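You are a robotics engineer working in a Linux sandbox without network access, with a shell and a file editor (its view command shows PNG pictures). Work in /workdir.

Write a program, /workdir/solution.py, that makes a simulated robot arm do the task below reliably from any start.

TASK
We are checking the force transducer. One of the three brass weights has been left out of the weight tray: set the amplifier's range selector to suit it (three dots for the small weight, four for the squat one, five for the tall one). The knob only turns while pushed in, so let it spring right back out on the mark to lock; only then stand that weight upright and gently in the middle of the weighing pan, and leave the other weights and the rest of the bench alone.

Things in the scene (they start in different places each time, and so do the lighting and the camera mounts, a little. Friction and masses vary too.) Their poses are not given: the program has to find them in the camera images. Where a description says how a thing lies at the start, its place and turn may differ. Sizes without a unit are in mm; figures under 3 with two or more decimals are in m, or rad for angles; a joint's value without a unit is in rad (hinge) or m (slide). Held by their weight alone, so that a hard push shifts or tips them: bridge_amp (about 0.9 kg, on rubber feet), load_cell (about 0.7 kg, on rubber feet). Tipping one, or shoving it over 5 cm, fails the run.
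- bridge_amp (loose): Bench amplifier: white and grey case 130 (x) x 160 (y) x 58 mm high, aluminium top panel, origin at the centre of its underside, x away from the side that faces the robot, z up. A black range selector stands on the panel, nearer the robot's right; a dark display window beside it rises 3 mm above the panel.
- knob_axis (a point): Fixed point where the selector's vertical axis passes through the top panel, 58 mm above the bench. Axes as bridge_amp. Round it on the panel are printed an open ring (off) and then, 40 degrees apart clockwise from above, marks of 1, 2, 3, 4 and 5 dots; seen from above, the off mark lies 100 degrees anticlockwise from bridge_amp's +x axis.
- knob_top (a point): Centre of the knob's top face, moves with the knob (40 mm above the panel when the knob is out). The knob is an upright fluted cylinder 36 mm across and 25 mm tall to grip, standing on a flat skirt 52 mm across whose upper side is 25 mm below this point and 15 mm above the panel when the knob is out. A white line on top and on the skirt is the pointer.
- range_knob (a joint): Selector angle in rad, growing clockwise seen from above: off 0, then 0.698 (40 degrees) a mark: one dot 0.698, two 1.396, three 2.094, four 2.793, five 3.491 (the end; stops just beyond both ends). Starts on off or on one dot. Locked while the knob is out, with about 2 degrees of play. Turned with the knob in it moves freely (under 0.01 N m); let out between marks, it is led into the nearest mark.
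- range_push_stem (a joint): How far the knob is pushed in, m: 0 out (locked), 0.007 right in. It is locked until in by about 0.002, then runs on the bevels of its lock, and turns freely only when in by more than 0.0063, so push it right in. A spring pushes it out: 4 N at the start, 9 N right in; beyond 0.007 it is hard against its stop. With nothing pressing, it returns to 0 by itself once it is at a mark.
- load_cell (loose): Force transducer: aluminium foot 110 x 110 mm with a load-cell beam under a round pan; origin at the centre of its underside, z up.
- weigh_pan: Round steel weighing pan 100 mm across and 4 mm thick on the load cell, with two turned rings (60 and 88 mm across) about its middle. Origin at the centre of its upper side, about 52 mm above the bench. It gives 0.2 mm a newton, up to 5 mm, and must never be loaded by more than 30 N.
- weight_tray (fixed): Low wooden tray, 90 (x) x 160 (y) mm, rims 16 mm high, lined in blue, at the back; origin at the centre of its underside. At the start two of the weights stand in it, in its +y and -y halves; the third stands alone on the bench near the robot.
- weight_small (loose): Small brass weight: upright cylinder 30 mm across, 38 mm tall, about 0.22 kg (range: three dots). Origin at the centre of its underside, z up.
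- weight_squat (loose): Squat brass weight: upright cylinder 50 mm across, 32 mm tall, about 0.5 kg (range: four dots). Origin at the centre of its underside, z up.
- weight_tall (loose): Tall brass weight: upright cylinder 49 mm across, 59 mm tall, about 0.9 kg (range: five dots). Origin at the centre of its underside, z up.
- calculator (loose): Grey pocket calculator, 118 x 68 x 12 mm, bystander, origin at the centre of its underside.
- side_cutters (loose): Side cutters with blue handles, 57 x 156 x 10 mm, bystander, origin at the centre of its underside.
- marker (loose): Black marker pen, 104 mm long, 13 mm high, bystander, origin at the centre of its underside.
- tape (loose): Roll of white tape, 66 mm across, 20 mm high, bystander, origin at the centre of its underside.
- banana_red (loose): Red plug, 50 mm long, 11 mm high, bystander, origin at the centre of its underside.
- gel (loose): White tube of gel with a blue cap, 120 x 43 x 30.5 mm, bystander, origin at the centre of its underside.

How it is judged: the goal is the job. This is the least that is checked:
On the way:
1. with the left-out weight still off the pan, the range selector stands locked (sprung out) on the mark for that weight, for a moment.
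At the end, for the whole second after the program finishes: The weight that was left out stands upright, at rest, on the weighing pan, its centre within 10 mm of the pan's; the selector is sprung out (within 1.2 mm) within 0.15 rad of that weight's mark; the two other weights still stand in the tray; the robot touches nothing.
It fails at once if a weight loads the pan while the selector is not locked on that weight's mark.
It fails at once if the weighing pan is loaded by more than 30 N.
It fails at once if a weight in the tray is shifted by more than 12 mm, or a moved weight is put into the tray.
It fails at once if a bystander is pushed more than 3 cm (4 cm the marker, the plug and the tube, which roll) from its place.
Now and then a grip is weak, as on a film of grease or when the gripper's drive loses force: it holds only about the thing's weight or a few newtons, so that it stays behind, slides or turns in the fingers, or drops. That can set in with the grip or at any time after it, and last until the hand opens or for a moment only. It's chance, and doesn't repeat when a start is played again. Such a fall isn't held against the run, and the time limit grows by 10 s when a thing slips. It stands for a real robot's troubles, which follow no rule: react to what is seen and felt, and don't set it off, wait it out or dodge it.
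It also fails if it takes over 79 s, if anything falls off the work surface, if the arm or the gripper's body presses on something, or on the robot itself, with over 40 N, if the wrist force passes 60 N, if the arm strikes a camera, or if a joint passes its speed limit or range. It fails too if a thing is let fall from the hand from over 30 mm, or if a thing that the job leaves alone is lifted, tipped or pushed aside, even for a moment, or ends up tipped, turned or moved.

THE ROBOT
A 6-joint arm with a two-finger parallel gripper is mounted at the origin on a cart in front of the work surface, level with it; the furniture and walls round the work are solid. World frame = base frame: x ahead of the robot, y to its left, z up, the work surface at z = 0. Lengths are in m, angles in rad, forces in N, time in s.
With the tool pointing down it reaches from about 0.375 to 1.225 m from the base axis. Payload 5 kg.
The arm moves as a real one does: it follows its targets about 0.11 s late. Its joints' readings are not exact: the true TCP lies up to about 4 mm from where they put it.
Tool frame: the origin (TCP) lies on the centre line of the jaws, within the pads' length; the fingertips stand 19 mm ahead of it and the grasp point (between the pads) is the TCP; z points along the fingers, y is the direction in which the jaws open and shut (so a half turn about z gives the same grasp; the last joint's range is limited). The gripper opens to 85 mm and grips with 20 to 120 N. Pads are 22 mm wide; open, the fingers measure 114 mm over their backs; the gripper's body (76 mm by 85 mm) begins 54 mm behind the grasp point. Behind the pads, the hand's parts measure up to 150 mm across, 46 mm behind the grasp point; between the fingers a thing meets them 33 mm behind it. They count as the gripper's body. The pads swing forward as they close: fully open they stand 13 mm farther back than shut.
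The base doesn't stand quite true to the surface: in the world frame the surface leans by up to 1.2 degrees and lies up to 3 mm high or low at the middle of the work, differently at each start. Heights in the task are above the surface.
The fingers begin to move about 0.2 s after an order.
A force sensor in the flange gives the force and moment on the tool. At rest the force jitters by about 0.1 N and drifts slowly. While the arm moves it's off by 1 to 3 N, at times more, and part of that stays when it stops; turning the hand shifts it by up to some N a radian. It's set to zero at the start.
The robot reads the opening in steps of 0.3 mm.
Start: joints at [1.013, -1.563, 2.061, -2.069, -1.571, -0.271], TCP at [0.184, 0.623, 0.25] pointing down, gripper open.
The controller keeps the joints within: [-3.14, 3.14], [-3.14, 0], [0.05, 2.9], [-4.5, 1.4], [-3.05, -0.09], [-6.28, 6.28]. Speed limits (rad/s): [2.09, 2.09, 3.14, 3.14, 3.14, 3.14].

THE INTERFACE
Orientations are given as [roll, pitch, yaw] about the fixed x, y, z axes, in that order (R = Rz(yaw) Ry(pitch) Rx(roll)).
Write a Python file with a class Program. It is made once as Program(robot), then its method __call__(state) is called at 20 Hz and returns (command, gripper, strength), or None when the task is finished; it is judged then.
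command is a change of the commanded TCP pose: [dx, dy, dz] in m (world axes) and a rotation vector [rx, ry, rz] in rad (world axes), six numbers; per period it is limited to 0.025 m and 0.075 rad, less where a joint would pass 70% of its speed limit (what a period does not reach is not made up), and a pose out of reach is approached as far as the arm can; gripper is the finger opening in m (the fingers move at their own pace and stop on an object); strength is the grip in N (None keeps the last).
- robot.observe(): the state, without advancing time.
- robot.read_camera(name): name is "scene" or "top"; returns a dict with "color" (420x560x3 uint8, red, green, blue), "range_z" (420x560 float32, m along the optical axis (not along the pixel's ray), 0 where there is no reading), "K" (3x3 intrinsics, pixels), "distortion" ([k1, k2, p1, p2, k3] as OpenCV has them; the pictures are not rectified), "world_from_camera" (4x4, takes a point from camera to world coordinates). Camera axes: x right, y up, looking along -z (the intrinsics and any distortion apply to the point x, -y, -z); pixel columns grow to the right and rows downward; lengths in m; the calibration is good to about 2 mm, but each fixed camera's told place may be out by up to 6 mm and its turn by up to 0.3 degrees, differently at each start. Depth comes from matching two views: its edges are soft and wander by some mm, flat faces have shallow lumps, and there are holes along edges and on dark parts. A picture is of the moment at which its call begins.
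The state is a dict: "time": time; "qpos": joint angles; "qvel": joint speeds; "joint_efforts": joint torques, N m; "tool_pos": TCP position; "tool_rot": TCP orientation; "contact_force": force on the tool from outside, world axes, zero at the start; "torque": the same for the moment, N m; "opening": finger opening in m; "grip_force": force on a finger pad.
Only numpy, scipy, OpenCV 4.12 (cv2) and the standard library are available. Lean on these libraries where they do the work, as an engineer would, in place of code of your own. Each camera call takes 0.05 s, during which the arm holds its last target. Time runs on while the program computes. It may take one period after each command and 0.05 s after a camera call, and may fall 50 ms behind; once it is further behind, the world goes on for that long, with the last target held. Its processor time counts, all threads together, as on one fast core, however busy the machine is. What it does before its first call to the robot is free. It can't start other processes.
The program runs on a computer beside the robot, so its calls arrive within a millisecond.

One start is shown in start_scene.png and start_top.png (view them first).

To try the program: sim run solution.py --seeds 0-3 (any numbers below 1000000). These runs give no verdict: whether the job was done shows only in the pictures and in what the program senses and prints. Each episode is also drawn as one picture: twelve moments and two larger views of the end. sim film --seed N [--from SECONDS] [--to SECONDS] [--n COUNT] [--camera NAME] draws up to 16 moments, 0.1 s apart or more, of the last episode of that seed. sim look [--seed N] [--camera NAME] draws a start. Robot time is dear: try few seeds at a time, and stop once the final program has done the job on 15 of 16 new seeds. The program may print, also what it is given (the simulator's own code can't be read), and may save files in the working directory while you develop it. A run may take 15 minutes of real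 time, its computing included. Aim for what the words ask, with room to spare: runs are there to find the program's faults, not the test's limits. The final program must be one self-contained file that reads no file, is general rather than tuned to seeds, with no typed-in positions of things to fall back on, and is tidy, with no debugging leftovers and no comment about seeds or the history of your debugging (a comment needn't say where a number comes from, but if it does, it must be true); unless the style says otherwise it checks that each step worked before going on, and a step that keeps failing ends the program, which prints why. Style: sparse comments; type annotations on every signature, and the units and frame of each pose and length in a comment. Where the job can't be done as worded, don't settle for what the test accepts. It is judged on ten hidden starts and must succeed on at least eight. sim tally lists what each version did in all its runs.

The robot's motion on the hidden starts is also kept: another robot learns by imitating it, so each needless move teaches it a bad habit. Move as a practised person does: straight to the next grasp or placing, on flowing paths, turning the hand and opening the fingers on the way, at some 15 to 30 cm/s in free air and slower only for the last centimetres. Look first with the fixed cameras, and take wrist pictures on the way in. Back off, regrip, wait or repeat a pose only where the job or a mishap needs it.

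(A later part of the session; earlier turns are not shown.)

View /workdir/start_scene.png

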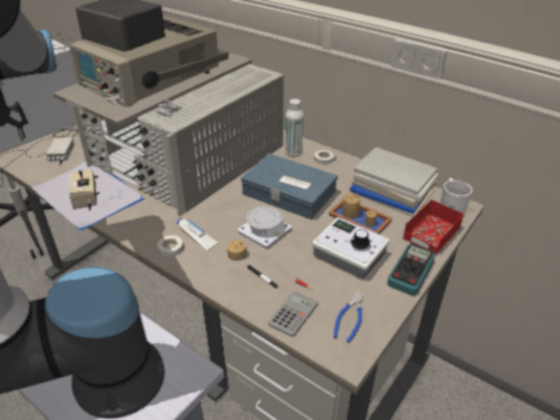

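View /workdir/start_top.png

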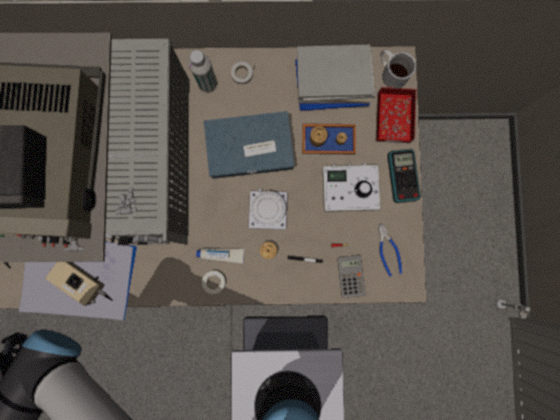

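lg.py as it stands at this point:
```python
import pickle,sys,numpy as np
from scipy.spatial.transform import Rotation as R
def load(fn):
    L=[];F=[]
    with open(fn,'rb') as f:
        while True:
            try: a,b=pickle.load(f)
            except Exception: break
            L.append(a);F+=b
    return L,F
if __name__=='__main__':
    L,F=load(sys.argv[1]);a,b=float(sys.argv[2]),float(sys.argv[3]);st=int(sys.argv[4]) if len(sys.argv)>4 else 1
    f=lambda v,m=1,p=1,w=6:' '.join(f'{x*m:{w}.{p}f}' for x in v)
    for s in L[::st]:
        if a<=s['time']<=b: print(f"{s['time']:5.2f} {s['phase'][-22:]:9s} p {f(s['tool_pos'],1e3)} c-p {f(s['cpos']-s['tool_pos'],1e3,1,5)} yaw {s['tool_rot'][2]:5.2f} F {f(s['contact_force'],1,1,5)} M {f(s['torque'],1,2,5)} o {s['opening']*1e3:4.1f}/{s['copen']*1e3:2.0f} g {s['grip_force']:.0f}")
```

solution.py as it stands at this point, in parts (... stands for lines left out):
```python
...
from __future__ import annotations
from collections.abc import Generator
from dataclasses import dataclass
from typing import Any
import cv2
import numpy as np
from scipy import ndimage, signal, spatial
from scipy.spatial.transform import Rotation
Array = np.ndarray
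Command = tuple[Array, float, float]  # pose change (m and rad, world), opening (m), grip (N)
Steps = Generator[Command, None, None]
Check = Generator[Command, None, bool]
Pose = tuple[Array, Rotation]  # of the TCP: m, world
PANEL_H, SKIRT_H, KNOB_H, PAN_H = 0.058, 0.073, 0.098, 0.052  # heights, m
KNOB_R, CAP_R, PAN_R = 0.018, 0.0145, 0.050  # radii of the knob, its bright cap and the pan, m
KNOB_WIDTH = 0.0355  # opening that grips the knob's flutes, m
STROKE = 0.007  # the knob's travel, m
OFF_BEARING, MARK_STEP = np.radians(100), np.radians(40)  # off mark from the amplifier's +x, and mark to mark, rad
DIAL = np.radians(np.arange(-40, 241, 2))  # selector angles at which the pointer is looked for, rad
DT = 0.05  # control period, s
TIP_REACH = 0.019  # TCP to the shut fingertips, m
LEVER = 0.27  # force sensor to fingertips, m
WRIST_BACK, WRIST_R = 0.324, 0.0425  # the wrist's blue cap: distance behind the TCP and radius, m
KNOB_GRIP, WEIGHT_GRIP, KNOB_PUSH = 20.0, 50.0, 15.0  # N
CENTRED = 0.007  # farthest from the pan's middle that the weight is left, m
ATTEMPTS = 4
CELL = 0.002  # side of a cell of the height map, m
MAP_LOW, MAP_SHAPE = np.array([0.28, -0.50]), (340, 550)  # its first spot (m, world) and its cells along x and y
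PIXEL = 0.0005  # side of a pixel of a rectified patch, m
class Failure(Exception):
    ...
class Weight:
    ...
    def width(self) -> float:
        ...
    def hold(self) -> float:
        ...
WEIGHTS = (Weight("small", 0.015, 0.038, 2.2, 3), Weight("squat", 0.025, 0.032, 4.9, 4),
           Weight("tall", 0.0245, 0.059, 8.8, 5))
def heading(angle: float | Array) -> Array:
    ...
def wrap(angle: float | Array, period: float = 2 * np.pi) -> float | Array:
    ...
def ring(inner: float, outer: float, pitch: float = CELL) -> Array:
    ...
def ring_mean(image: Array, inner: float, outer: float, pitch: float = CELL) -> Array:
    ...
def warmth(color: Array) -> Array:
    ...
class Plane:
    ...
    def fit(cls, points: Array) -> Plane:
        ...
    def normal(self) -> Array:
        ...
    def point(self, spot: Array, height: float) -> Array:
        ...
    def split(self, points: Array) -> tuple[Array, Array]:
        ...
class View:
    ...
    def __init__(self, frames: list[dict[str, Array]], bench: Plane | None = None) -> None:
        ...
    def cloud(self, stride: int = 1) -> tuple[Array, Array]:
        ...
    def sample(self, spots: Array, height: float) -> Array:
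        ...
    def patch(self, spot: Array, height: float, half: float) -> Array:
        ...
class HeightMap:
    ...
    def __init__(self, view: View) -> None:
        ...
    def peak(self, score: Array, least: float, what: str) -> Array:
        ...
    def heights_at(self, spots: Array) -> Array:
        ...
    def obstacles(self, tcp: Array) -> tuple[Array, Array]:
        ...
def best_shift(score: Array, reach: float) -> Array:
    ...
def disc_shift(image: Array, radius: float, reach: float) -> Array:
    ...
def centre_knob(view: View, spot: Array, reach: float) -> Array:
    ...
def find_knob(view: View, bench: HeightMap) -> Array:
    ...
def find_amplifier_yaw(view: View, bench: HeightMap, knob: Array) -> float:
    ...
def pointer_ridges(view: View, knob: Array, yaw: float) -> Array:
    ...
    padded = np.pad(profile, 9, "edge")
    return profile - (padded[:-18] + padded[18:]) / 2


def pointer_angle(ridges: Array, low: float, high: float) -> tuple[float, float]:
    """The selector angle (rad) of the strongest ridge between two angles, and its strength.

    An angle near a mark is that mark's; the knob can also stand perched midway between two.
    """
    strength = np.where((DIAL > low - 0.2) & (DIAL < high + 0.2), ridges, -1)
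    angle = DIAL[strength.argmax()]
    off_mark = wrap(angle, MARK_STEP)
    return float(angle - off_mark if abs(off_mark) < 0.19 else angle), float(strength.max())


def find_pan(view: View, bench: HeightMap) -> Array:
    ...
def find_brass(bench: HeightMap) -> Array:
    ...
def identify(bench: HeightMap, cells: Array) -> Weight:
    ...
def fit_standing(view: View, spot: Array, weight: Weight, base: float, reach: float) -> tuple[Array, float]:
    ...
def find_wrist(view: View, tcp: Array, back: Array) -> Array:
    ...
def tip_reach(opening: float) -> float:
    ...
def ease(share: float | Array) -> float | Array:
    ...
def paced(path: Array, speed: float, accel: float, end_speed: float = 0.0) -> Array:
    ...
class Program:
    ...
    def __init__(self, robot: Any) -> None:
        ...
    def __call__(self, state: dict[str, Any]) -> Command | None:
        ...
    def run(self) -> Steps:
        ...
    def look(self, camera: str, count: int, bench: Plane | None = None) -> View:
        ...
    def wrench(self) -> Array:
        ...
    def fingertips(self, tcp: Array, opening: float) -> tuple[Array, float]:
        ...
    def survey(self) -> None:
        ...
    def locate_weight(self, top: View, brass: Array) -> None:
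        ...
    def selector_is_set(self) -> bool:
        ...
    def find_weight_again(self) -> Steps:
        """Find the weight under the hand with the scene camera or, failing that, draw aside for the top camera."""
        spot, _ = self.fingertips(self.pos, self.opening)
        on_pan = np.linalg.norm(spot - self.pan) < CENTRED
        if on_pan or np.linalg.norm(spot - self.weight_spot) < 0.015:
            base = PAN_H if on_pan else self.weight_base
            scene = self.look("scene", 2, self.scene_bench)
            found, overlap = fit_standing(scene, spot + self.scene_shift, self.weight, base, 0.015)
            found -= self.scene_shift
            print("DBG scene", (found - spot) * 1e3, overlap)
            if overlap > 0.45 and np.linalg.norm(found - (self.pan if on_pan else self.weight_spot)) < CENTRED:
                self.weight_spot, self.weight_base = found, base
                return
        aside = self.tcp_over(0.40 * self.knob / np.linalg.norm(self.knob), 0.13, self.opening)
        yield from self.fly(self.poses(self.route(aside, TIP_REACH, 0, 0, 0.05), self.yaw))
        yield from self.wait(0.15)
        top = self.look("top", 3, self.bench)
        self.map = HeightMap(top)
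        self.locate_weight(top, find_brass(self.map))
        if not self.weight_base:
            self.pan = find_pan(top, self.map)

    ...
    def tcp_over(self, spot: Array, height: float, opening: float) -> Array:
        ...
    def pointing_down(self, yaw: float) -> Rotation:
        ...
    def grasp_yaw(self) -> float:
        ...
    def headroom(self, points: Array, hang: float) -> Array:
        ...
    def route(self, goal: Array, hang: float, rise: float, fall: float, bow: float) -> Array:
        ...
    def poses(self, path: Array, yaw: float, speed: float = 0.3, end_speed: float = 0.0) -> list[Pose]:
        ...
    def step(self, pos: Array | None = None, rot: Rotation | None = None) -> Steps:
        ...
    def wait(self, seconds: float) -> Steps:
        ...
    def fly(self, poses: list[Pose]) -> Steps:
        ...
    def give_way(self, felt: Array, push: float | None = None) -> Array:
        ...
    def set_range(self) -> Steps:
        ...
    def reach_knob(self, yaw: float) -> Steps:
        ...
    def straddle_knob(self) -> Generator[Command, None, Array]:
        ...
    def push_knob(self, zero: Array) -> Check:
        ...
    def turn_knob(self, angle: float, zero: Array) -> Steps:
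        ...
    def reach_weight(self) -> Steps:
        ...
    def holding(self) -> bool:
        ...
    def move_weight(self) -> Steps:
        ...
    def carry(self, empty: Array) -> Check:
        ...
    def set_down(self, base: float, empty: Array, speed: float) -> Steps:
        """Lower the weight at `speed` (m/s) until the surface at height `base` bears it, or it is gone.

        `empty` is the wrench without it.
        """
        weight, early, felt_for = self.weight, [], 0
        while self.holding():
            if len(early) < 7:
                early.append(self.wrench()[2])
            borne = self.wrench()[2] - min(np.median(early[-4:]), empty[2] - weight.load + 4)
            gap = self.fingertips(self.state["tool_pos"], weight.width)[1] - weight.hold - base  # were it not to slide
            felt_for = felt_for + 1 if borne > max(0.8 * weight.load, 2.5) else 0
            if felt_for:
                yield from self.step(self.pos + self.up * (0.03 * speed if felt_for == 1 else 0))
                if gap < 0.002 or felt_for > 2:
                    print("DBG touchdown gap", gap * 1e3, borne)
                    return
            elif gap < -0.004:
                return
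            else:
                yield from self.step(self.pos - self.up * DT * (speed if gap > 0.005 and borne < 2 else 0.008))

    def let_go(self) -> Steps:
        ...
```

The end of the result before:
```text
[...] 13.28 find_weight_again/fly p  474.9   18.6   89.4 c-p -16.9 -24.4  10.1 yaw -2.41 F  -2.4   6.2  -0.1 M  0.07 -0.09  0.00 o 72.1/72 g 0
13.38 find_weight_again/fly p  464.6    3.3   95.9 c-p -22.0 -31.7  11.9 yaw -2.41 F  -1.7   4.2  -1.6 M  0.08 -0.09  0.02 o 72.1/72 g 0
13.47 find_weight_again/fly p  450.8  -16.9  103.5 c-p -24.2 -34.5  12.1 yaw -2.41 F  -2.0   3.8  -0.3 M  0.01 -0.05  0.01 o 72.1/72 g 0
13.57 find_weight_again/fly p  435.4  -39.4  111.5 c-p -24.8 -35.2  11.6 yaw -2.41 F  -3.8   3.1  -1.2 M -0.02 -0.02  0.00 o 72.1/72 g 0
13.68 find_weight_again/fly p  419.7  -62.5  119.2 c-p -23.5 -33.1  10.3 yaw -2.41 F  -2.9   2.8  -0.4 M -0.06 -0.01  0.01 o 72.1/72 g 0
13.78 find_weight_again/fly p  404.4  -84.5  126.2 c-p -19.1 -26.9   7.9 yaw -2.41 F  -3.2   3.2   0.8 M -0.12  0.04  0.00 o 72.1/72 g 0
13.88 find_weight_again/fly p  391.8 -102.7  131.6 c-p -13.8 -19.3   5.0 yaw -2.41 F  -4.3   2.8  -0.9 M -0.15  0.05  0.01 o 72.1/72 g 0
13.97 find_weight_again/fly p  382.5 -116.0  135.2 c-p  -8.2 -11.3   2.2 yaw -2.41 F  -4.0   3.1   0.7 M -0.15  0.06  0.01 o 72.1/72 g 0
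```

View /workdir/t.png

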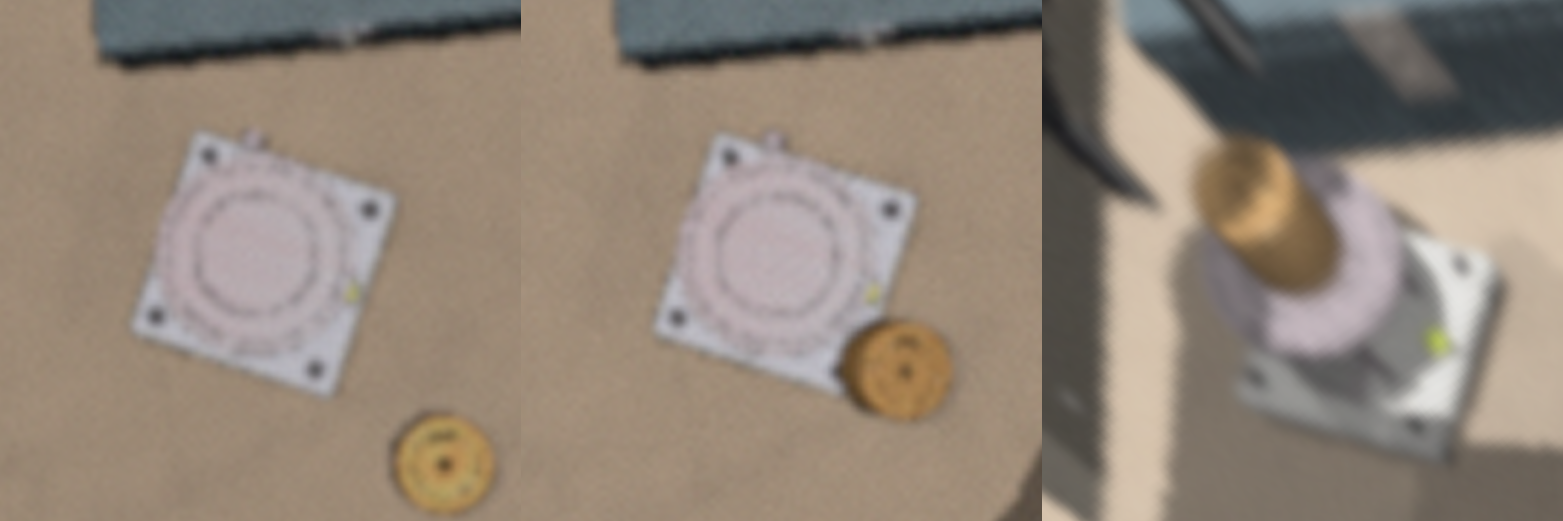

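```bash
cd /workdir; python3 - <<'E'
import re
s=open('solution.py').read()
def rep(a,b):
    global s
    assert a in s,a
    s=s.replace(a,b)
s=re.sub(r' *print\("DBG.*\n','',s)
a=s.index('        spot, _ = self.fingertips(self.pos, self.opening)\n        on_pan');b=s.index('        aside = self.tcp_over(0.40')
s=s[:a]+'''        at_pan = np.linalg.norm(self.fingertips(self.pos, self.opening)[0] - self.pan) < CENTRED
        spot, base = (self.pan, PAN_H) if at_pan else (self.weight_spot, self.weight_base)
        scene = self.look("scene", 2, self.scene_bench)
        found, overlap = fit_standing(scene, spot + self.scene_shift, self.weight, base, 0.015)
        if overlap > 0.6 and np.linalg.norm(found - self.scene_shift - spot) < CENTRED:
            self.weight_spot, self.weight_base = found - self.scene_shift, base
            return
'''+s[b:]
rep('"""Find the weight under the hand with the scene camera or, failing that, draw aside for the top camera."""','"""Look under the hand with the scene camera; if the weight is not where expected, draw aside for the top one."""')
rep('''    angle = DIAL[strength.argmax()]
    off_mark = wrap(angle, MARK_STEP)
    return float(angle - off_mark if abs(off_mark) < 0.19 else angle), float(strength.max())''','''    angle = DIAL[strength.argmax()]
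    off_mark = wrap(angle, MARK_STEP)
    perch = np.sign(off_mark) * MARK_STEP / 2 if abs(off_mark) > 0.19 else 0
    return float(angle - off_mark + perch), float(strength.max())''')
rep("An angle near a mark is that mark's; the knob can also stand perched midway between two.","The knob rests either on a mark or perched midway between two, and the angle is rounded accordingly.")
rep('''            felt_for = felt_for + 1 if borne > max(0.8 * weight.load, 2.5) else 0
            if felt_for:
                yield from self.step(self.pos + self.up * (0.03 * speed if felt_for == 1 else 0))
                if gap < 0.002 or felt_for > 2:
''','''            if borne > max(0.8 * weight.load, 2.5):
                touches += 1
                yield from self.step(self.pos + self.up * (0.0006 if touches == 1 else 0))
                if gap < 0.002 or touches > 2:
''')
rep("weight, early, felt_for = self.weight, [], 0","weight, early, touches = self.weight, [], 0")
open('solution.py','w').write(s)
from lg import *
from solution import *
import glob
L,F=load('data/r221802_2199.pkl');T=View([f[2] for f in F[:4]]);B=HeightMap(T);w=WEIGHTS[0];pan=find_pan(T,B);S0=View([F[4][2]]);S=View([f[2] for f in F[-5:-3]],S0.bench)
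w0=fit_standing(T,B.spots[find_brass(B)].mean(0),w,0,.008)[0];sh=fit_standing(S0,w0,w,0,.025)[0]-w0
r=fit_standing(S,pan+sh,w,PAN_H,.015);print('pale start:',(r[0]-sh-pan)*1e3,r[1])
for fn in sorted(glob.glob('data/r221[37-9]*.pkl')):
    L,_=load(fn);i=max(j for j,s in enumerate(L) if 'turn_knob' in s['phase']);z0=L[i]['tool_pos'][2];seg=L[i:i+20];fz=np.array([s['contact_force'][2] for s in seg]);j=np.flatnonzero(fz>1.8).max()
    tk=[s for s in L if 'turn_knob' in s['phase']]
    print(fn[-13:],'spring felt up to %.1f..%.1f mm'%((seg[j]['tool_pos'][2]-z0)*1e3,(seg[j+1]['tool_pos'][2]-z0)*1e3),'push in turn %.1f..%.1f'%(min(s['contact_force'][2] for s in tk),max(s['contact_force'][2] for s in tk)))
E
awk 'length>120{print FILENAME": "FNR}' solution.py; cat solution.py
```

```text
pale start: [-5. -5.] 0.675157191310794
1322_1886.pkl spring felt up to 6.1..7.3 mm push in turn 8.6..18.1
1322_1889.pkl spring felt up to 6.0..7.3 mm push in turn 7.8..17.8
1323_1887.pkl spring felt up to 6.1..7.3 mm push in turn 8.7..17.9
1323_1888.pkl spring felt up to 6.1..7.3 mm push in turn 8.4..15.8
1376_1918.pkl spring felt up to 6.1..7.3 mm push in turn 8.3..17.7
1379_1928.pkl spring felt up to 6.1..7.3 mm push in turn 8.9..17.3
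1737_2150.pkl spring felt up to 5.9..7.2 mm push in turn 12.0..18.6
1737_2152.pkl spring felt up to 6.1..7.3 mm push in turn 8.6..16.9
1738_2147.pkl spring felt up to 6.1..7.3 mm push in turn 8.5..16.8
1738_2148.pkl spring felt up to 6.1..7.3 mm push in turn 9.6..17.5
1793_2180.pkl spring felt up to 6.1..7.3 mm push in turn 8.6..16.2
1795_2183.pkl spring felt up to 6.1..7.3 mm push in turn 8.7..16.0
1797_2191.pkl spring felt up to 6.1..7.3 mm push in turn 9.7..16.7
1802_2199.pkl spring felt up to 6.0..7.3 mm push in turn 8.0..17.2
1975_2359.pkl spring felt up to 4.7..6.1 mm push in turn 9.6..17.2
solution.py: 483
solution.py: 683
"""Set the amplifier's range for the weight that is out of its tray, then stand that weight on the pan.

Lengths are in m, angles in rad, forces in N and times in s. "World" is the robot's base frame. A "spot" is a
place on the bench, given as the world (x, y) of that point of the surface; a "height" is measured from the surface.
"""
from __future__ import annotations

from collections.abc import Generator
from dataclasses import dataclass
from typing import Any

import cv2
import numpy as np
from scipy import ndimage, signal, spatial
from scipy.spatial.transform import Rotation

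Array = np.ndarray
Command = tuple[Array, float, float]  # pose change (m and rad, world), opening (m), grip (N)
Steps = Generator[Command, None, None]
Check = Generator[Command, None, bool]
Pose = tuple[Array, Rotation]  # of the TCP: m, world

PANEL_H, SKIRT_H, KNOB_H, PAN_H = 0.058, 0.073, 0.098, 0.052  # heights, m
KNOB_R, CAP_R, PAN_R = 0.018, 0.0145, 0.050  # radii of the knob, its bright cap and the pan, m
KNOB_WIDTH = 0.0355  # opening that grips the knob's flutes, m
STROKE = 0.007  # the knob's travel, m
OFF_BEARING, MARK_STEP = np.radians(100), np.radians(40)  # off mark from the amplifier's +x, and mark to mark, rad
DIAL = np.radians(np.arange(-40, 241, 2))  # selector angles at which the pointer is looked for, rad

DT = 0.05  # control period, s
TIP_REACH = 0.019  # TCP to the shut fingertips, m
LEVER = 0.27  # force sensor to fingertips, m
WRIST_BACK, WRIST_R = 0.324, 0.0425  # the wrist's blue cap: distance behind the TCP and radius, m
KNOB_GRIP, WEIGHT_GRIP, KNOB_PUSH = 20.0, 50.0, 15.0  # N
CENTRED = 0.007  # farthest from the pan's middle that the weight is left, m
ATTEMPTS = 4

CELL = 0.002  # side of a cell of the height map, m
MAP_LOW, MAP_SHAPE = np.array([0.28, -0.50]), (340, 550)  # its first spot (m, world) and its cells along x and y
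PIXEL = 0.0005  # side of a pixel of a rectified patch, m


class Failure(Exception):
    """A step did not work and cannot be made good."""


@dataclass(frozen=True)
class Weight:
    name: str
    radius: float  # m
    height: float  # m
    load: float  # nominal, N
    dots: int

    @property
    def width(self) -> float:
        return 2 * self.radius

    @property
    def hold(self) -> float:
        """How far (m) above its underside the fingertips grip it."""
        return max(0.007, self.height - 0.040)


WEIGHTS = (Weight("small", 0.015, 0.038, 2.2, 3), Weight("squat", 0.025, 0.032, 4.9, 4),
           Weight("tall", 0.0245, 0.059, 8.8, 5))


def heading(angle: float | Array) -> Array:
    """Unit vectors (x, y) at angles in rad from +x."""
    return np.stack([np.cos(angle), np.sin(angle)], axis=-1)


def wrap(angle: float | Array, period: float = 2 * np.pi) -> float | Array:
    return (angle + period / 2) % period - period / 2


def ring(inner: float, outer: float, pitch: float = CELL) -> Array:
    """Averaging kernel between two radii, on a grid of the given pitch (all m)."""
    n = int(np.ceil(outer / pitch))
    radius = np.hypot(*np.mgrid[-n:n + 1, -n:n + 1]) * pitch
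    kernel = ((radius >= inner) & (radius <= outer)).astype(np.float32)
    return kernel / kernel.sum()


def ring_mean(image: Array, inner: float, outer: float, pitch: float = CELL) -> Array:
    return signal.fftconvolve(image.astype(np.float32), ring(inner, outer, pitch), "same")


def warmth(color: Array) -> Array:
    """Log of red over blue, which shading leaves alone."""
    return np.log((color[..., 0].clip(0) + 4) / (color[..., 2].clip(0) + 4))


@dataclass(frozen=True)
class Plane:
    """The bench surface z = slope . (x, y) + level, in m, world."""

    slope: Array
    level: float

    @classmethod
    def fit(cls, points: Array) -> Plane:
        """Trimmed fit to those points (m, world) that lie near z = 0."""
        cells = (points[:, :2] - MAP_LOW) / CELL
        near = points[(cells > 0).all(1) & (cells < MAP_SHAPE).all(1) & (np.abs(points[:, 2]) < 0.03)]
        if len(near) < 500:
            raise Failure("the bench is not in view")
        near = near[::1 + len(near) // 6000]
        design, solution = np.c_[near[:, :2], np.ones(len(near))], np.array([0, 0, np.median(near[:, 2])])
        for tolerance in (0.015, 0.008, 0.005, 0.004, 0.004):
            keep = np.abs(near[:, 2] - design @ solution) < tolerance
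            solution = np.linalg.lstsq(design[keep], near[keep, 2], rcond=None)[0]
        return cls(solution[:2], float(solution[2]))

    @property
    def normal(self) -> Array:
        return np.r_[-self.slope, 1] / np.sqrt(1 + self.slope @ self.slope)

    def point(self, spot: Array, height: float) -> Array:
        """The points (m, world) at a height over spots."""
        return np.concatenate([spot, (spot @ self.slope + self.level)[..., None]], axis=-1) + height * self.normal

    def split(self, points: Array) -> tuple[Array, Array]:
        """Spots and heights of points (m, world)."""
        height = points @ self.normal - self.level * self.normal[2]
        return points[..., :2] - height[..., None] * self.normal[:2], height


class View:
    """The mean of a few frames of one fixed camera, and the bench as that camera places it."""

    def __init__(self, frames: list[dict[str, Array]], bench: Plane | None = None) -> None:
        self.color = sum(frame["color"].astype(np.float32) for frame in frames) / len(frames)
        self.depths = [frame["range_z"] for frame in frames]
        self.K, self.distortion = frames[0]["K"], frames[0]["distortion"]
        pose = frames[0]["world_from_camera"]
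        self.axes, self.origin = pose[:3, :3] * [1, -1, -1], pose[:3, 3]  # OpenCV's camera frame in the world, m
        points, colors = self.cloud(4)
        self.bench = bench or Plane.fit(points)
        self.bench_warmth = np.median(warmth(colors[np.abs(self.bench.split(points)[1]) < 0.004]))

    def cloud(self, stride: int = 1) -> tuple[Array, Array]:
        """Points (m, world) and colours of the pixels that have a depth."""
        depths = np.array([depth[::stride, ::stride] for depth in self.depths])
        depth = depths.sum(0) / np.maximum((depths > 0).sum(0), 1)
        rows, cols = np.nonzero((depth > 0) & (depth < 2.0))
        pixels = np.c_[cols, rows].astype(np.float32)[:, None] * stride
        rays = cv2.undistortPoints(pixels, self.K, self.distortion)[:, 0]
        z = depth[rows, cols, None]
        return np.c_[rays * z, z] @ self.axes.T + self.origin, self.color[rows * stride, cols * stride]

    def sample(self, spots: Array, height: float) -> Array:
        """Colours seen at a height over a 2-D array of spots."""
        local = (self.bench.point(spots, height) - self.origin) @ self.axes
        rays = local[..., :2] / local[..., 2:]
        r2 = (rays * rays).sum(-1, keepdims=True)
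        k1, k2, _, _, k3 = self.distortion
        pixels = rays * (1 + r2 * (k1 + r2 * (k2 + r2 * k3))) * np.diag(self.K)[:2] + self.K[:2, 2]
        return cv2.remap(self.color, pixels.astype(np.float32), None, cv2.INTER_CUBIC)

    def patch(self, spot: Array, height: float, half: float) -> Array:
        """Rectified picture reaching `half` (m) either way from a spot; rows run along +x, columns along +y."""
        n = round(half / PIXEL)
        return self.sample(spot + np.dstack(np.mgrid[-n:n + 1, -n:n + 1]) * PIXEL, height)


class HeightMap:
    """Heights (m) and colours of the bench and what stands on it, cell by cell."""

    def __init__(self, view: View) -> None:
        points, colors = view.cloud()
        spots, heights = view.bench.split(points)
        cells = np.round((spots - MAP_LOW) / CELL).astype(int)
        inside = np.flatnonzero((cells >= 0).all(1) & (cells < MAP_SHAPE).all(1) & (heights > -0.02))
        inside = inside[np.argsort(heights[inside])]
        source = np.full(MAP_SHAPE, -1)
        source[cells[inside, 0], cells[inside, 1]] = inside
        gap, nearest = ndimage.distance_transform_edt(source < 0, return_indices=True)
        source = source[tuple(nearest)]
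        self.height = cv2.medianBlur(np.where(gap < 4, heights[source], 0).astype(np.float32), 3)
        self.color = colors[source]
        self.spots = MAP_LOW + np.dstack(np.indices(MAP_SHAPE)) * CELL
        self.warmth = warmth(self.color) - view.bench_warmth

    def peak(self, score: Array, least: float, what: str) -> Array:
        """The spot with the best score."""
        score = cv2.GaussianBlur(score, (0, 0), 1.5)
        if score.max() < least:
            raise Failure(f"cannot find {what}")
        return self.spots[np.unravel_index(score.argmax(), MAP_SHAPE)]

    def heights_at(self, spots: Array) -> Array:
        return ndimage.map_coordinates(self.height, np.moveaxis((spots - MAP_LOW) / CELL, -1, 0), order=0)

    def obstacles(self, tcp: Array) -> tuple[Array, Array]:
        """Spots and heights of what stands on the bench, without the arm, whose TCP is at `tcp` (m, world)."""
        spots, heights = self.spots[::5, ::5], cv2.dilate(self.height, np.ones((5, 5), np.uint8))[::5, ::5]
        along = (spots @ tcp[:2] / (tcp[:2] @ tcp[:2])).clip(0, 1)
        arm = (heights > 0.15) & (np.linalg.norm(spots - along[..., None] * tcp[:2], axis=2) < 0.26)
        keep = (heights > 0.012) & ~arm
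        return spots[keep], heights[keep]


def best_shift(score: Array, reach: float) -> Array:
    """Shift (x, y in m, world) from the middle of a patch to its best score no farther than `reach` each way."""
    middle, n = len(score) // 2, round(reach / PIXEL)
    window = score[middle - n:middle + n + 1, middle - n:middle + n + 1]
    return (np.array(np.unravel_index(window.argmax(), window.shape)) - n) * PIXEL


def disc_shift(image: Array, radius: float, reach: float) -> Array:
    """Shift (m, world) from the middle of a patch to the centre of a bright disc of a radius in m."""
    gradient = np.array(np.gradient(cv2.GaussianBlur(image, (0, 0), 2)))
    size = np.hypot(*gradient)
    gradient /= size + 0.3 * size.max()
    rim = ring(radius - 0.001, radius + 0.001, PIXEL)
    outward = (np.indices(rim.shape) - len(rim) // 2).astype(np.float32)
    return best_shift(sum(signal.fftconvolve(g, rim * o, "same") for g, o in zip(gradient, outward)), reach)


def centre_knob(view: View, spot: Array, reach: float) -> Array:
    """The spot of the knob's axis, looked for within `reach` (m) of a spot."""
    return spot + disc_shift(view.patch(spot, KNOB_H, KNOB_R + reach).mean(2), CAP_R, reach)


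def find_knob(view: View, bench: HeightMap) -> Array:
    """The spot of the knob's axis: a dark-rimmed boss on the panel."""
    score = (ring_mean(np.abs(bench.height - KNOB_H) < 0.015, 0, 0.012)
             * ring_mean(np.abs(bench.height - PANEL_H) < 0.012, 0.030, 0.038)
             * ring_mean(bench.color.mean(2) < 90, 0.017, 0.025))
    return centre_knob(view, bench.peak(score, 0.2, "the range selector"), 0.010)


def find_amplifier_yaw(view: View, bench: HeightMap, knob: Array) -> float:
    """Bearing (rad, world) of the amplifier's +x axis, from the straight edges of its panel; `knob` is a spot."""
    raised = (bench.height > PANEL_H - 0.012) & (np.linalg.norm(bench.spots - knob, axis=2) < 0.15)
    labels, _ = ndimage.label(cv2.morphologyEx(raised.astype(np.uint8), cv2.MORPH_OPEN, np.ones((15, 15), np.uint8)))
    case = labels == labels[tuple(np.round((knob - MAP_LOW) / CELL).astype(int))]
    box = ndimage.find_objects(cv2.dilate(case.astype(np.uint8), np.ones((11, 11), np.uint8)))[0]
    spots = bench.spots[box]
    dx, dy = np.gradient(cv2.GaussianBlur(view.sample(spots, PANEL_H).mean(2), (0, 0), 1.5))
    edges = (dx + 1j * dy)[(ndimage.distance_transform_edt(~case[box]) < 4)
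                           & (np.linalg.norm(spots - knob, axis=2) > 0.034)]
    sides = np.angle(np.sum(edges ** 4 / (np.abs(edges) ** 2 + 1))) / 4 + np.arange(4) * np.pi / 2
    right = sides[np.argmax(heading(sides) @ (knob - bench.spots[case].mean(0)))]
    return float(wrap(right + np.pi / 2))


def pointer_ridges(view: View, knob: Array, yaw: float) -> Array:
    """How much the knob's skirt and the rim of its top outshine their surroundings at each angle of DIAL.

    `knob` is a spot and `yaw` the amplifier's bearing (rad, world); brightness is a share of the cap's.
    """
    rays = heading(yaw + OFF_BEARING - DIAL)
    profile = sum(view.sample(knob + np.linspace(*radii, 5)[:, None, None] * rays, height).mean((0, 2))
                  for height, radii in ((SKIRT_H, (0.020, 0.024)), (KNOB_H, (CAP_R, KNOB_R))))
    profile /= np.median(view.patch(knob, KNOB_H, 0.006))
    padded = np.pad(profile, 9, "edge")
    return profile - (padded[:-18] + padded[18:]) / 2


def pointer_angle(ridges: Array, low: float, high: float) -> tuple[float, float]:
    """The selector angle (rad) of the strongest ridge between two angles, and its strength.

    The knob rests either on a mark or perched midway between two, and the angle is rounded accordingly.
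    """
    strength = np.where((DIAL > low - 0.2) & (DIAL < high + 0.2), ridges, -1)
    angle = DIAL[strength.argmax()]
    off_mark = wrap(angle, MARK_STEP)
    perch = np.sign(off_mark) * MARK_STEP / 2 if abs(off_mark) > 0.19 else 0
    return float(angle - off_mark + perch), float(strength.max())


def find_pan(view: View, bench: HeightMap) -> Array:
    """The spot of the pan's middle: a grey disc that stands free, centred on its turned rings."""
    steel = (np.abs(bench.height - PAN_H) < 0.009) & (np.abs(bench.warmth) < 0.4)
    score = ring_mean(steel, 0, PAN_R - 0.004) * ring_mean(bench.height < 0.040, PAN_R + 0.006, PAN_R + 0.014)
    spot = bench.peak(score, 0.5, "the weighing pan")
    grey = view.patch(spot, PAN_H, PAN_R + 0.008).mean(2)
    grooves = (cv2.GaussianBlur(grey, (0, 0), 6) - grey).clip(-6, 6)
    return spot + best_shift(sum(ring_mean(grooves, r - 0.001, r + 0.001, PIXEL) for r in (0.030, 0.044)), 0.006)


def find_brass(bench: HeightMap) -> Array:
< truncated lines 304-532 >
...p.linspace(0.010, 0.034, 10)
        footprint = np.stack(np.meshgrid(np.linspace(-0.018, 0.018, 10), np.r_[sides, -sides]), -1).reshape(-1, 2)
        spots = self.weight_spot + footprint @ np.stack([heading(yaws), heading(yaws + np.pi / 2)], axis=1)
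        crowding = (self.map.heights_at(spots) - self.weight_base - 0.004).clip(0).mean(1)
        return float(yaws[np.argmin(crowding + 1e-4 * np.abs(turns))])

    def headroom(self, points: Array, hang: float) -> Array:
        """Spare height (m) of the hand at TCP points (m, world), its lowest point being `hang` (m) below the TCP."""
        spots, heights = self.bench.split(points - self.shift)
        gaps = spatial.distance.cdist(spots, self.obstacles[0])
        under_fingers = ((gaps < 0.050) * self.obstacles[1]).max(1) + hang
        under_body = ((gaps < 0.095) * self.obstacles[1]).max(1) - 0.035
        return heights - np.maximum(under_fingers, under_body) - 0.010

    def route(self, goal: Array, hang: float, rise: float, fall: float, bow: float) -> Array:
        """An arc (m, world) to `goal` that clears the bench's things; `hang` is as for headroom.

        It leaves and arrives vertically for at least `rise` and `fall` (m), and arches by the share `bow` of its span.
        """
        spare = self.headroom(np.array([self.pos, goal]), hang)
        first, last = self.pos + self.up * max(rise, -spare[0]), goal + self.up * max(fall, -spare[1])
        arch = bow * np.linalg.norm((last - first)[:2])
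        t = np.linspace(0, 1, 80)[:, None]
        for extra in np.arange(0, 0.3, 0.01):
            crest = min(first[2], last[2]) + arch + extra
            leave, arrive = (end + self.up * max(crest - end[2], arch / 2) for end in (first, last))
            if not rise and spare[0] > 0.02:
                leave = first + 0.3 * (last - first) * [1, 1, 0] + self.up * extra
            arc = (1 - t) ** 3 * first + 3 * t * (1 - t) * ((1 - t) * leave + t * arrive) + t ** 3 * last
            if self.headroom(arc[::2], hang).min() > -0.003:
                return np.vstack([np.linspace(self.pos, first, 12), arc, np.linspace(last, goal, 12)])
        raise Failure("there is no clear way for the hand")

    def poses(self, path: Array, yaw: float, speed: float = 0.3, end_speed: float = 0.0) -> list[Pose]:
        """One pose a period along a path (m, world; speeds in m/s), turning to `yaw` (rad, world) on the way."""
        turn = (self.pointing_down(yaw) * self.rot.inv()).as_rotvec()
        points = paced(path, speed, 0.7, end_speed)
        while np.linalg.norm(turn) > 0.032 * len(points):
            speed *= 0.85
            points = paced(path, speed, 0.7, end_speed)
        shares = ease((np.linspace(0, 1, len(points)) - 0.1) / 0.7)
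        self.yaw = yaw
        return list(zip(points, Rotation.from_rotvec(shares[:, None] * turn) * self.rot))

    # Moving

    def step(self, pos: Array | None = None, rot: Rotation | None = None) -> Steps:
        """Order a pose (m, world) for one period."""
        pos, rot = self.pos if pos is None else pos, self.rot if rot is None else rot
        change = np.r_[pos - self.pos, (rot * self.rot.inv()).as_rotvec()]
        self.pos, self.rot = pos, rot
        yield change, self.opening, self.grip

    def wait(self, seconds: float) -> Steps:
        for _ in range(round(seconds / DT)):
            yield from self.step()

    def fly(self, poses: list[Pose]) -> Steps:
        """Follow poses through free air."""
        zero = self.wrench()
        for pos, rot in poses:
            if np.linalg.norm((self.wrench() - zero)[:3]) > 25:
                yield from self.step(self.state["tool_pos"] + self.up * 0.002)
                raise Failure("the hand met something in its way")
            yield from self.step(pos, rot)

    def give_way(self, felt: Array, push: float | None = None) -> Array:
        """A small move (m, world) that eases the sideways part of a wrench and, if given, holds a push in N."""
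        move = np.r_[felt[:2], 0] * 1.3e-5
        return move if push is None else move + self.up * np.clip((felt[2] - push) * 1e-5, -2e-4, 2e-4)

    # The selector

    def set_range(self) -> Steps:
        """Turn the selector to the weight's mark and let it spring out; the hand ends turned for the weight."""
        angle = self.weight.dots * MARK_STEP - self.selector
        yield from self.reach_knob(self.yaw + wrap(self.grasp_yaw() + angle - self.yaw, np.pi))
        zero = yield from self.straddle_knob()
        if (yield from self.push_knob(zero)):
            yield from self.turn_knob(angle, zero)
        self.opening = KNOB_WIDTH + 0.008
        yield from self.wait(0.15)
        start = self.state["tool_pos"]
        for rise in np.linspace(0, STROKE, 6):
            yield from self.step(start + self.up * rise)

    def reach_knob(self, yaw: float) -> Steps:
        """Bring the fingers down round the knob at a yaw (rad, world), matching camera to arm on the way in."""
        goal = self.tcp_over(self.knob, SKIRT_H + 0.012, KNOB_WIDTH)
        poses = self.poses(self.route(goal, TIP_REACH, 0, 0.045, 0.16), yaw, end_speed=0.02)
        near = next(i for i, (pos, _) in enumerate(poses) if np.linalg.norm(pos - goal) < 0.045)
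        yield from self.fly(poses[:near // 2])
        self.opening, self.grip = KNOB_WIDTH + 0.022, KNOB_GRIP
        yield from self.fly(poses[near // 2:near])
        back = Rotation.from_euler("xyz", self.state["tool_rot"]).apply([0, 0, -1])
        change = find_wrist(self.look("top", 1, self.bench), self.state["tool_pos"], back) - self.shift
        self.shift = self.shift + change
        yield from self.fly([(pos + change * ease(i / 4), rot) for i, (pos, rot) in enumerate(poses[near:], 1)])

    def straddle_knob(self) -> Generator[Command, None, Array]:
        """Narrow the fingers to the knob while sinking towards its skirt, and centre on it if one touches first.

        Returns the wrench of the free hand.
        """
        jaw, free = self.rot.apply([0, 1, 0]), []
        touched, aside = False, 0.0  # `aside`: m still to go along the jaws
        for tick in range(30):
            self.opening = max(self.opening - max(0.001, 0.2 * (self.opening - KNOB_WIDTH)), KNOB_WIDTH + 0.002)
            if tick < 6:
                free.append(self.wrench())
            zero = np.median(free[-3:], axis=0)
            side = (self.wrench() - zero)[:2] @ jaw[:2]
            if abs(side) > 1.2 and tick >= 6 and not touched:
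                touched, aside = True, np.sign(side) * (self.state["opening"] - KNOB_WIDTH) / 2
            if self.state["opening"] < KNOB_WIDTH + 0.003 and not aside:
                break
            move = np.clip(aside, -0.002, 0.002)
            aside -= move
            sink = np.clip(self.fingertips(self.pos, KNOB_WIDTH)[1] - SKIRT_H - 0.001, 0, 0.015 * DT)
            yield from self.step(self.pos + jaw * move - self.up * sink)
        return zero

    def push_knob(self, zero: Array) -> Check:
        """Push the knob right in with the fingertips on its skirt and grip it; `zero` is the free hand's wrench."""
        bottom, bearing = SKIRT_H - STROKE, 0  # the tips' height with the knob in (m); periods spent on the skirt
        while (felt := self.wrench() - zero)[2] < 11.5:
            tips, ordered = (self.fingertips(tcp, KNOB_WIDTH)[1] for tcp in (self.state["tool_pos"], self.pos))
            if ordered < SKIRT_H - STROKE - 0.009:
                return False
            if felt[2] > 3:
                bottom, bearing = max(bottom, tips - STROKE + 0.0005), bearing + 1
            if bearing > 2:
                self.opening = max(self.opening - 0.0006, 0.030)
            speed = 0.018 if ordered > bottom + 0.002 and felt[2] < 7.5 else 0.007
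            yield from self.step(self.pos - self.up * speed * DT + 2 * self.give_way(felt))
        yield from self.step(self.pos + self.up * 0.0008)
        for tick in range(20):
            if tick > 2 and self.state["opening"] < KNOB_WIDTH + 0.0003:
                break
            self.opening = max(self.opening - 0.0006, 0.030)
            yield from self.step(self.pos + self.give_way(self.wrench() - zero, KNOB_PUSH))
        self.opening = 0.030
        tips = self.fingertips(self.state["tool_pos"], KNOB_WIDTH)[1]
        return tips < SKIRT_H + 0.002 and abs(self.state["opening"] - KNOB_WIDTH) < 0.003

    def turn_knob(self, angle: float, zero: Array) -> Steps:
        """Turn the knob clockwise by `angle` (rad) unless it resists; `zero` is the free hand's wrench.

        The TCP follows the circle that the knob leads it on, whose centre then refines the camera's match to the arm.
        """
        start, start_yaw, moment = self.pos, self.yaw, self.wrench()[3]
        trim = np.zeros(3)  # m, world
        headings, places = [], []  # of the hand, as complex numbers; places in m, world
        for turned in np.r_[paced(np.linspace([0], [angle], 60), 1.3, 2.5)[:, 0], angle, angle]:
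            headings.append(np.exp(1j * self.state["tool_rot"][2]))
            places.append(complex(*self.state["tool_pos"][:2]))
            spread = np.array(headings) - np.mean(headings)
            crank = np.vdot(spread, places) / (np.vdot(spread, spread) + 0.012)  # knob's axis to TCP at yaw 0, m
            if abs(self.wrench()[3] - moment) > 0.25:
                self.yaw += wrap(self.state["tool_rot"][2] - self.yaw)
                yield from self.step(None, self.pointing_down(self.yaw))
                break
            moment += 0.15 * (self.wrench()[3] - moment)
            trim += self.give_way(self.wrench() - zero, KNOB_PUSH)
            self.yaw = start_yaw - turned
            swing = crank * (np.exp(1j * self.yaw) - np.exp(1j * start_yaw))
            yield from self.step(start + trim + [swing.real, swing.imag, 0], self.pointing_down(self.yaw))
        self.selector += start_yaw - self.yaw
        axis = np.mean(places) - crank * np.mean(headings)
        error = [axis.real, axis.imag, self.state["tool_pos"][2]] - self.tcp_over(self.knob, SKIRT_H - STROKE, KNOB_WIDTH)
        if abs(start_yaw - self.yaw) > 1.0 and np.linalg.norm(error) < 0.009:
            self.shift = self.shift + error

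    # The weight

    def reach_weight(self) -> Steps:
        weight = self.weight
        goal = self.tcp_over(self.weight_spot, self.weight_base + weight.hold, weight.width)
        path = self.route(goal, TIP_REACH, 0, weight.height - weight.hold + 0.010, 0.15)
        if np.linalg.norm((goal - self.pos)[:2]) < 0.020:
            path = np.linspace(self.pos, goal, 30)
            path[:, :2] = self.pos[:2] + ease(np.linspace(0, 3, 30))[:, None] * (goal - self.pos)[:2]
        poses = self.poses(path, self.yaw + wrap(self.grasp_yaw() - self.yaw, np.pi))
        yield from self.fly(poses[:4])
        self.opening = weight.width + 0.022
        yield from self.fly(poses[4:])

    def holding(self) -> bool:
        return abs(self.state["opening"] - self.weight.width) < 0.006

    def move_weight(self) -> Steps:
        """Grip the weight and stand it on the pan, or back where it was if it works loose on the way."""
        weight = self.weight
        self.opening, self.grip = weight.width - 0.012, WEIGHT_GRIP
        yield from self.wait(0.15)
        empty, pick = self.wrench(), self.pos
        for _ in range(12):
            if self.state["grip_force"] > 0.6 * WEIGHT_GRIP or self.state["opening"] < weight.width - 0.0005:
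                break
            yield from self.step()
        if not self.holding():
            return
        if (yield from self.carry(empty)):
            yield from self.set_down(PAN_H, empty, 0.020)
            return
        print("The weight slipped.")
        yield from self.wait(0.1)
        if self.holding():
            lifted = (self.pos - pick) @ self.up
            above, low = (pick + self.up * lift for lift in (lifted, min(lifted, weight.height - weight.hold)))
            if np.linalg.norm(low - self.pos) > 0.003:
                path = np.vstack([np.linspace(self.pos, above, 20), np.linspace(above, low, 20)])
                yield from self.fly(self.poses(path, self.yaw, 0.15, 0.01))
            yield from self.set_down(self.weight_base, empty, 0.010)

    def carry(self, empty: Array) -> Check:
        """Carry the weight to just above the pan's middle; `empty` is the wrench without it.

        False if it drops, slides to the pads' tips (which narrows the opening) or catches on the way.
        """
        weight, gripped = self.weight, 0.0
        goal = self.tcp_over(self.pan, PAN_H + weight.hold + 0.015, weight.width)
        gap = np.linalg.norm(self.weight_spot - self.pan) - PAN_R - weight.radius
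        rise = 0.015 if self.weight_base else max(0.030, PAN_H + 0.010 - gap / 2)
        path = self.route(goal, weight.hold + tip_reach(weight.width), rise, 0.003, 0.10)
        for tick, (pos, rot) in enumerate(self.poses(path, self.yaw, 0.22, 0.02)):
            gripped = self.state["opening"] if tick <= 3 else gripped
            over_pan = np.linalg.norm(self.fingertips(self.state["tool_pos"], weight.width)[0] - self.pan) < PAN_R
            caught = tick > 3 and np.linalg.norm((self.wrench() - empty)[:2]) > 6
            if not self.holding() or not over_pan and (caught or self.state["opening"] < gripped - 0.001):
                return False
            yield from self.step(pos, rot)
        return True

    def set_down(self, base: float, empty: Array, speed: float) -> Steps:
        """Lower the weight at `speed` (m/s) until the surface at height `base` bears it, or it is gone.

        `empty` is the wrench without it.
        """
        weight, early, touches = self.weight, [], 0
        while self.holding():
            if len(early) < 7:
                early.append(self.wrench()[2])
            borne = self.wrench()[2] - min(np.median(early[-4:]), empty[2] - weight.load + 4)
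            gap = self.fingertips(self.state["tool_pos"], weight.width)[1] - weight.hold - base  # were it not to slide
            if borne > max(0.8 * weight.load, 2.5):
                touches += 1
                yield from self.step(self.pos + self.up * (0.0006 if touches == 1 else 0))
                if gap < 0.002 or touches > 2:
                    return
            elif gap < -0.004:
                return
            else:
                yield from self.step(self.pos - self.up * DT * (speed if gap > 0.005 and borne < 2 else 0.008))

    def let_go(self) -> Steps:
        """Open the fingers and lift them clear of the weight."""
        self.opening = self.weight.width + 0.022
        yield from self.wait(0.25)
        spot, tips = self.fingertips(self.pos, self.opening)
        base = PAN_H if np.linalg.norm(spot - self.pan) < PAN_R + 0.030 else 0.0
        rise = base + self.weight.height + 0.025 - tips
        if rise > 0.005:
            yield from self.fly(self.poses(np.linspace(self.pos, self.pos + self.up * rise, 30), self.yaw))
        yield from self.wait(0.1)
```

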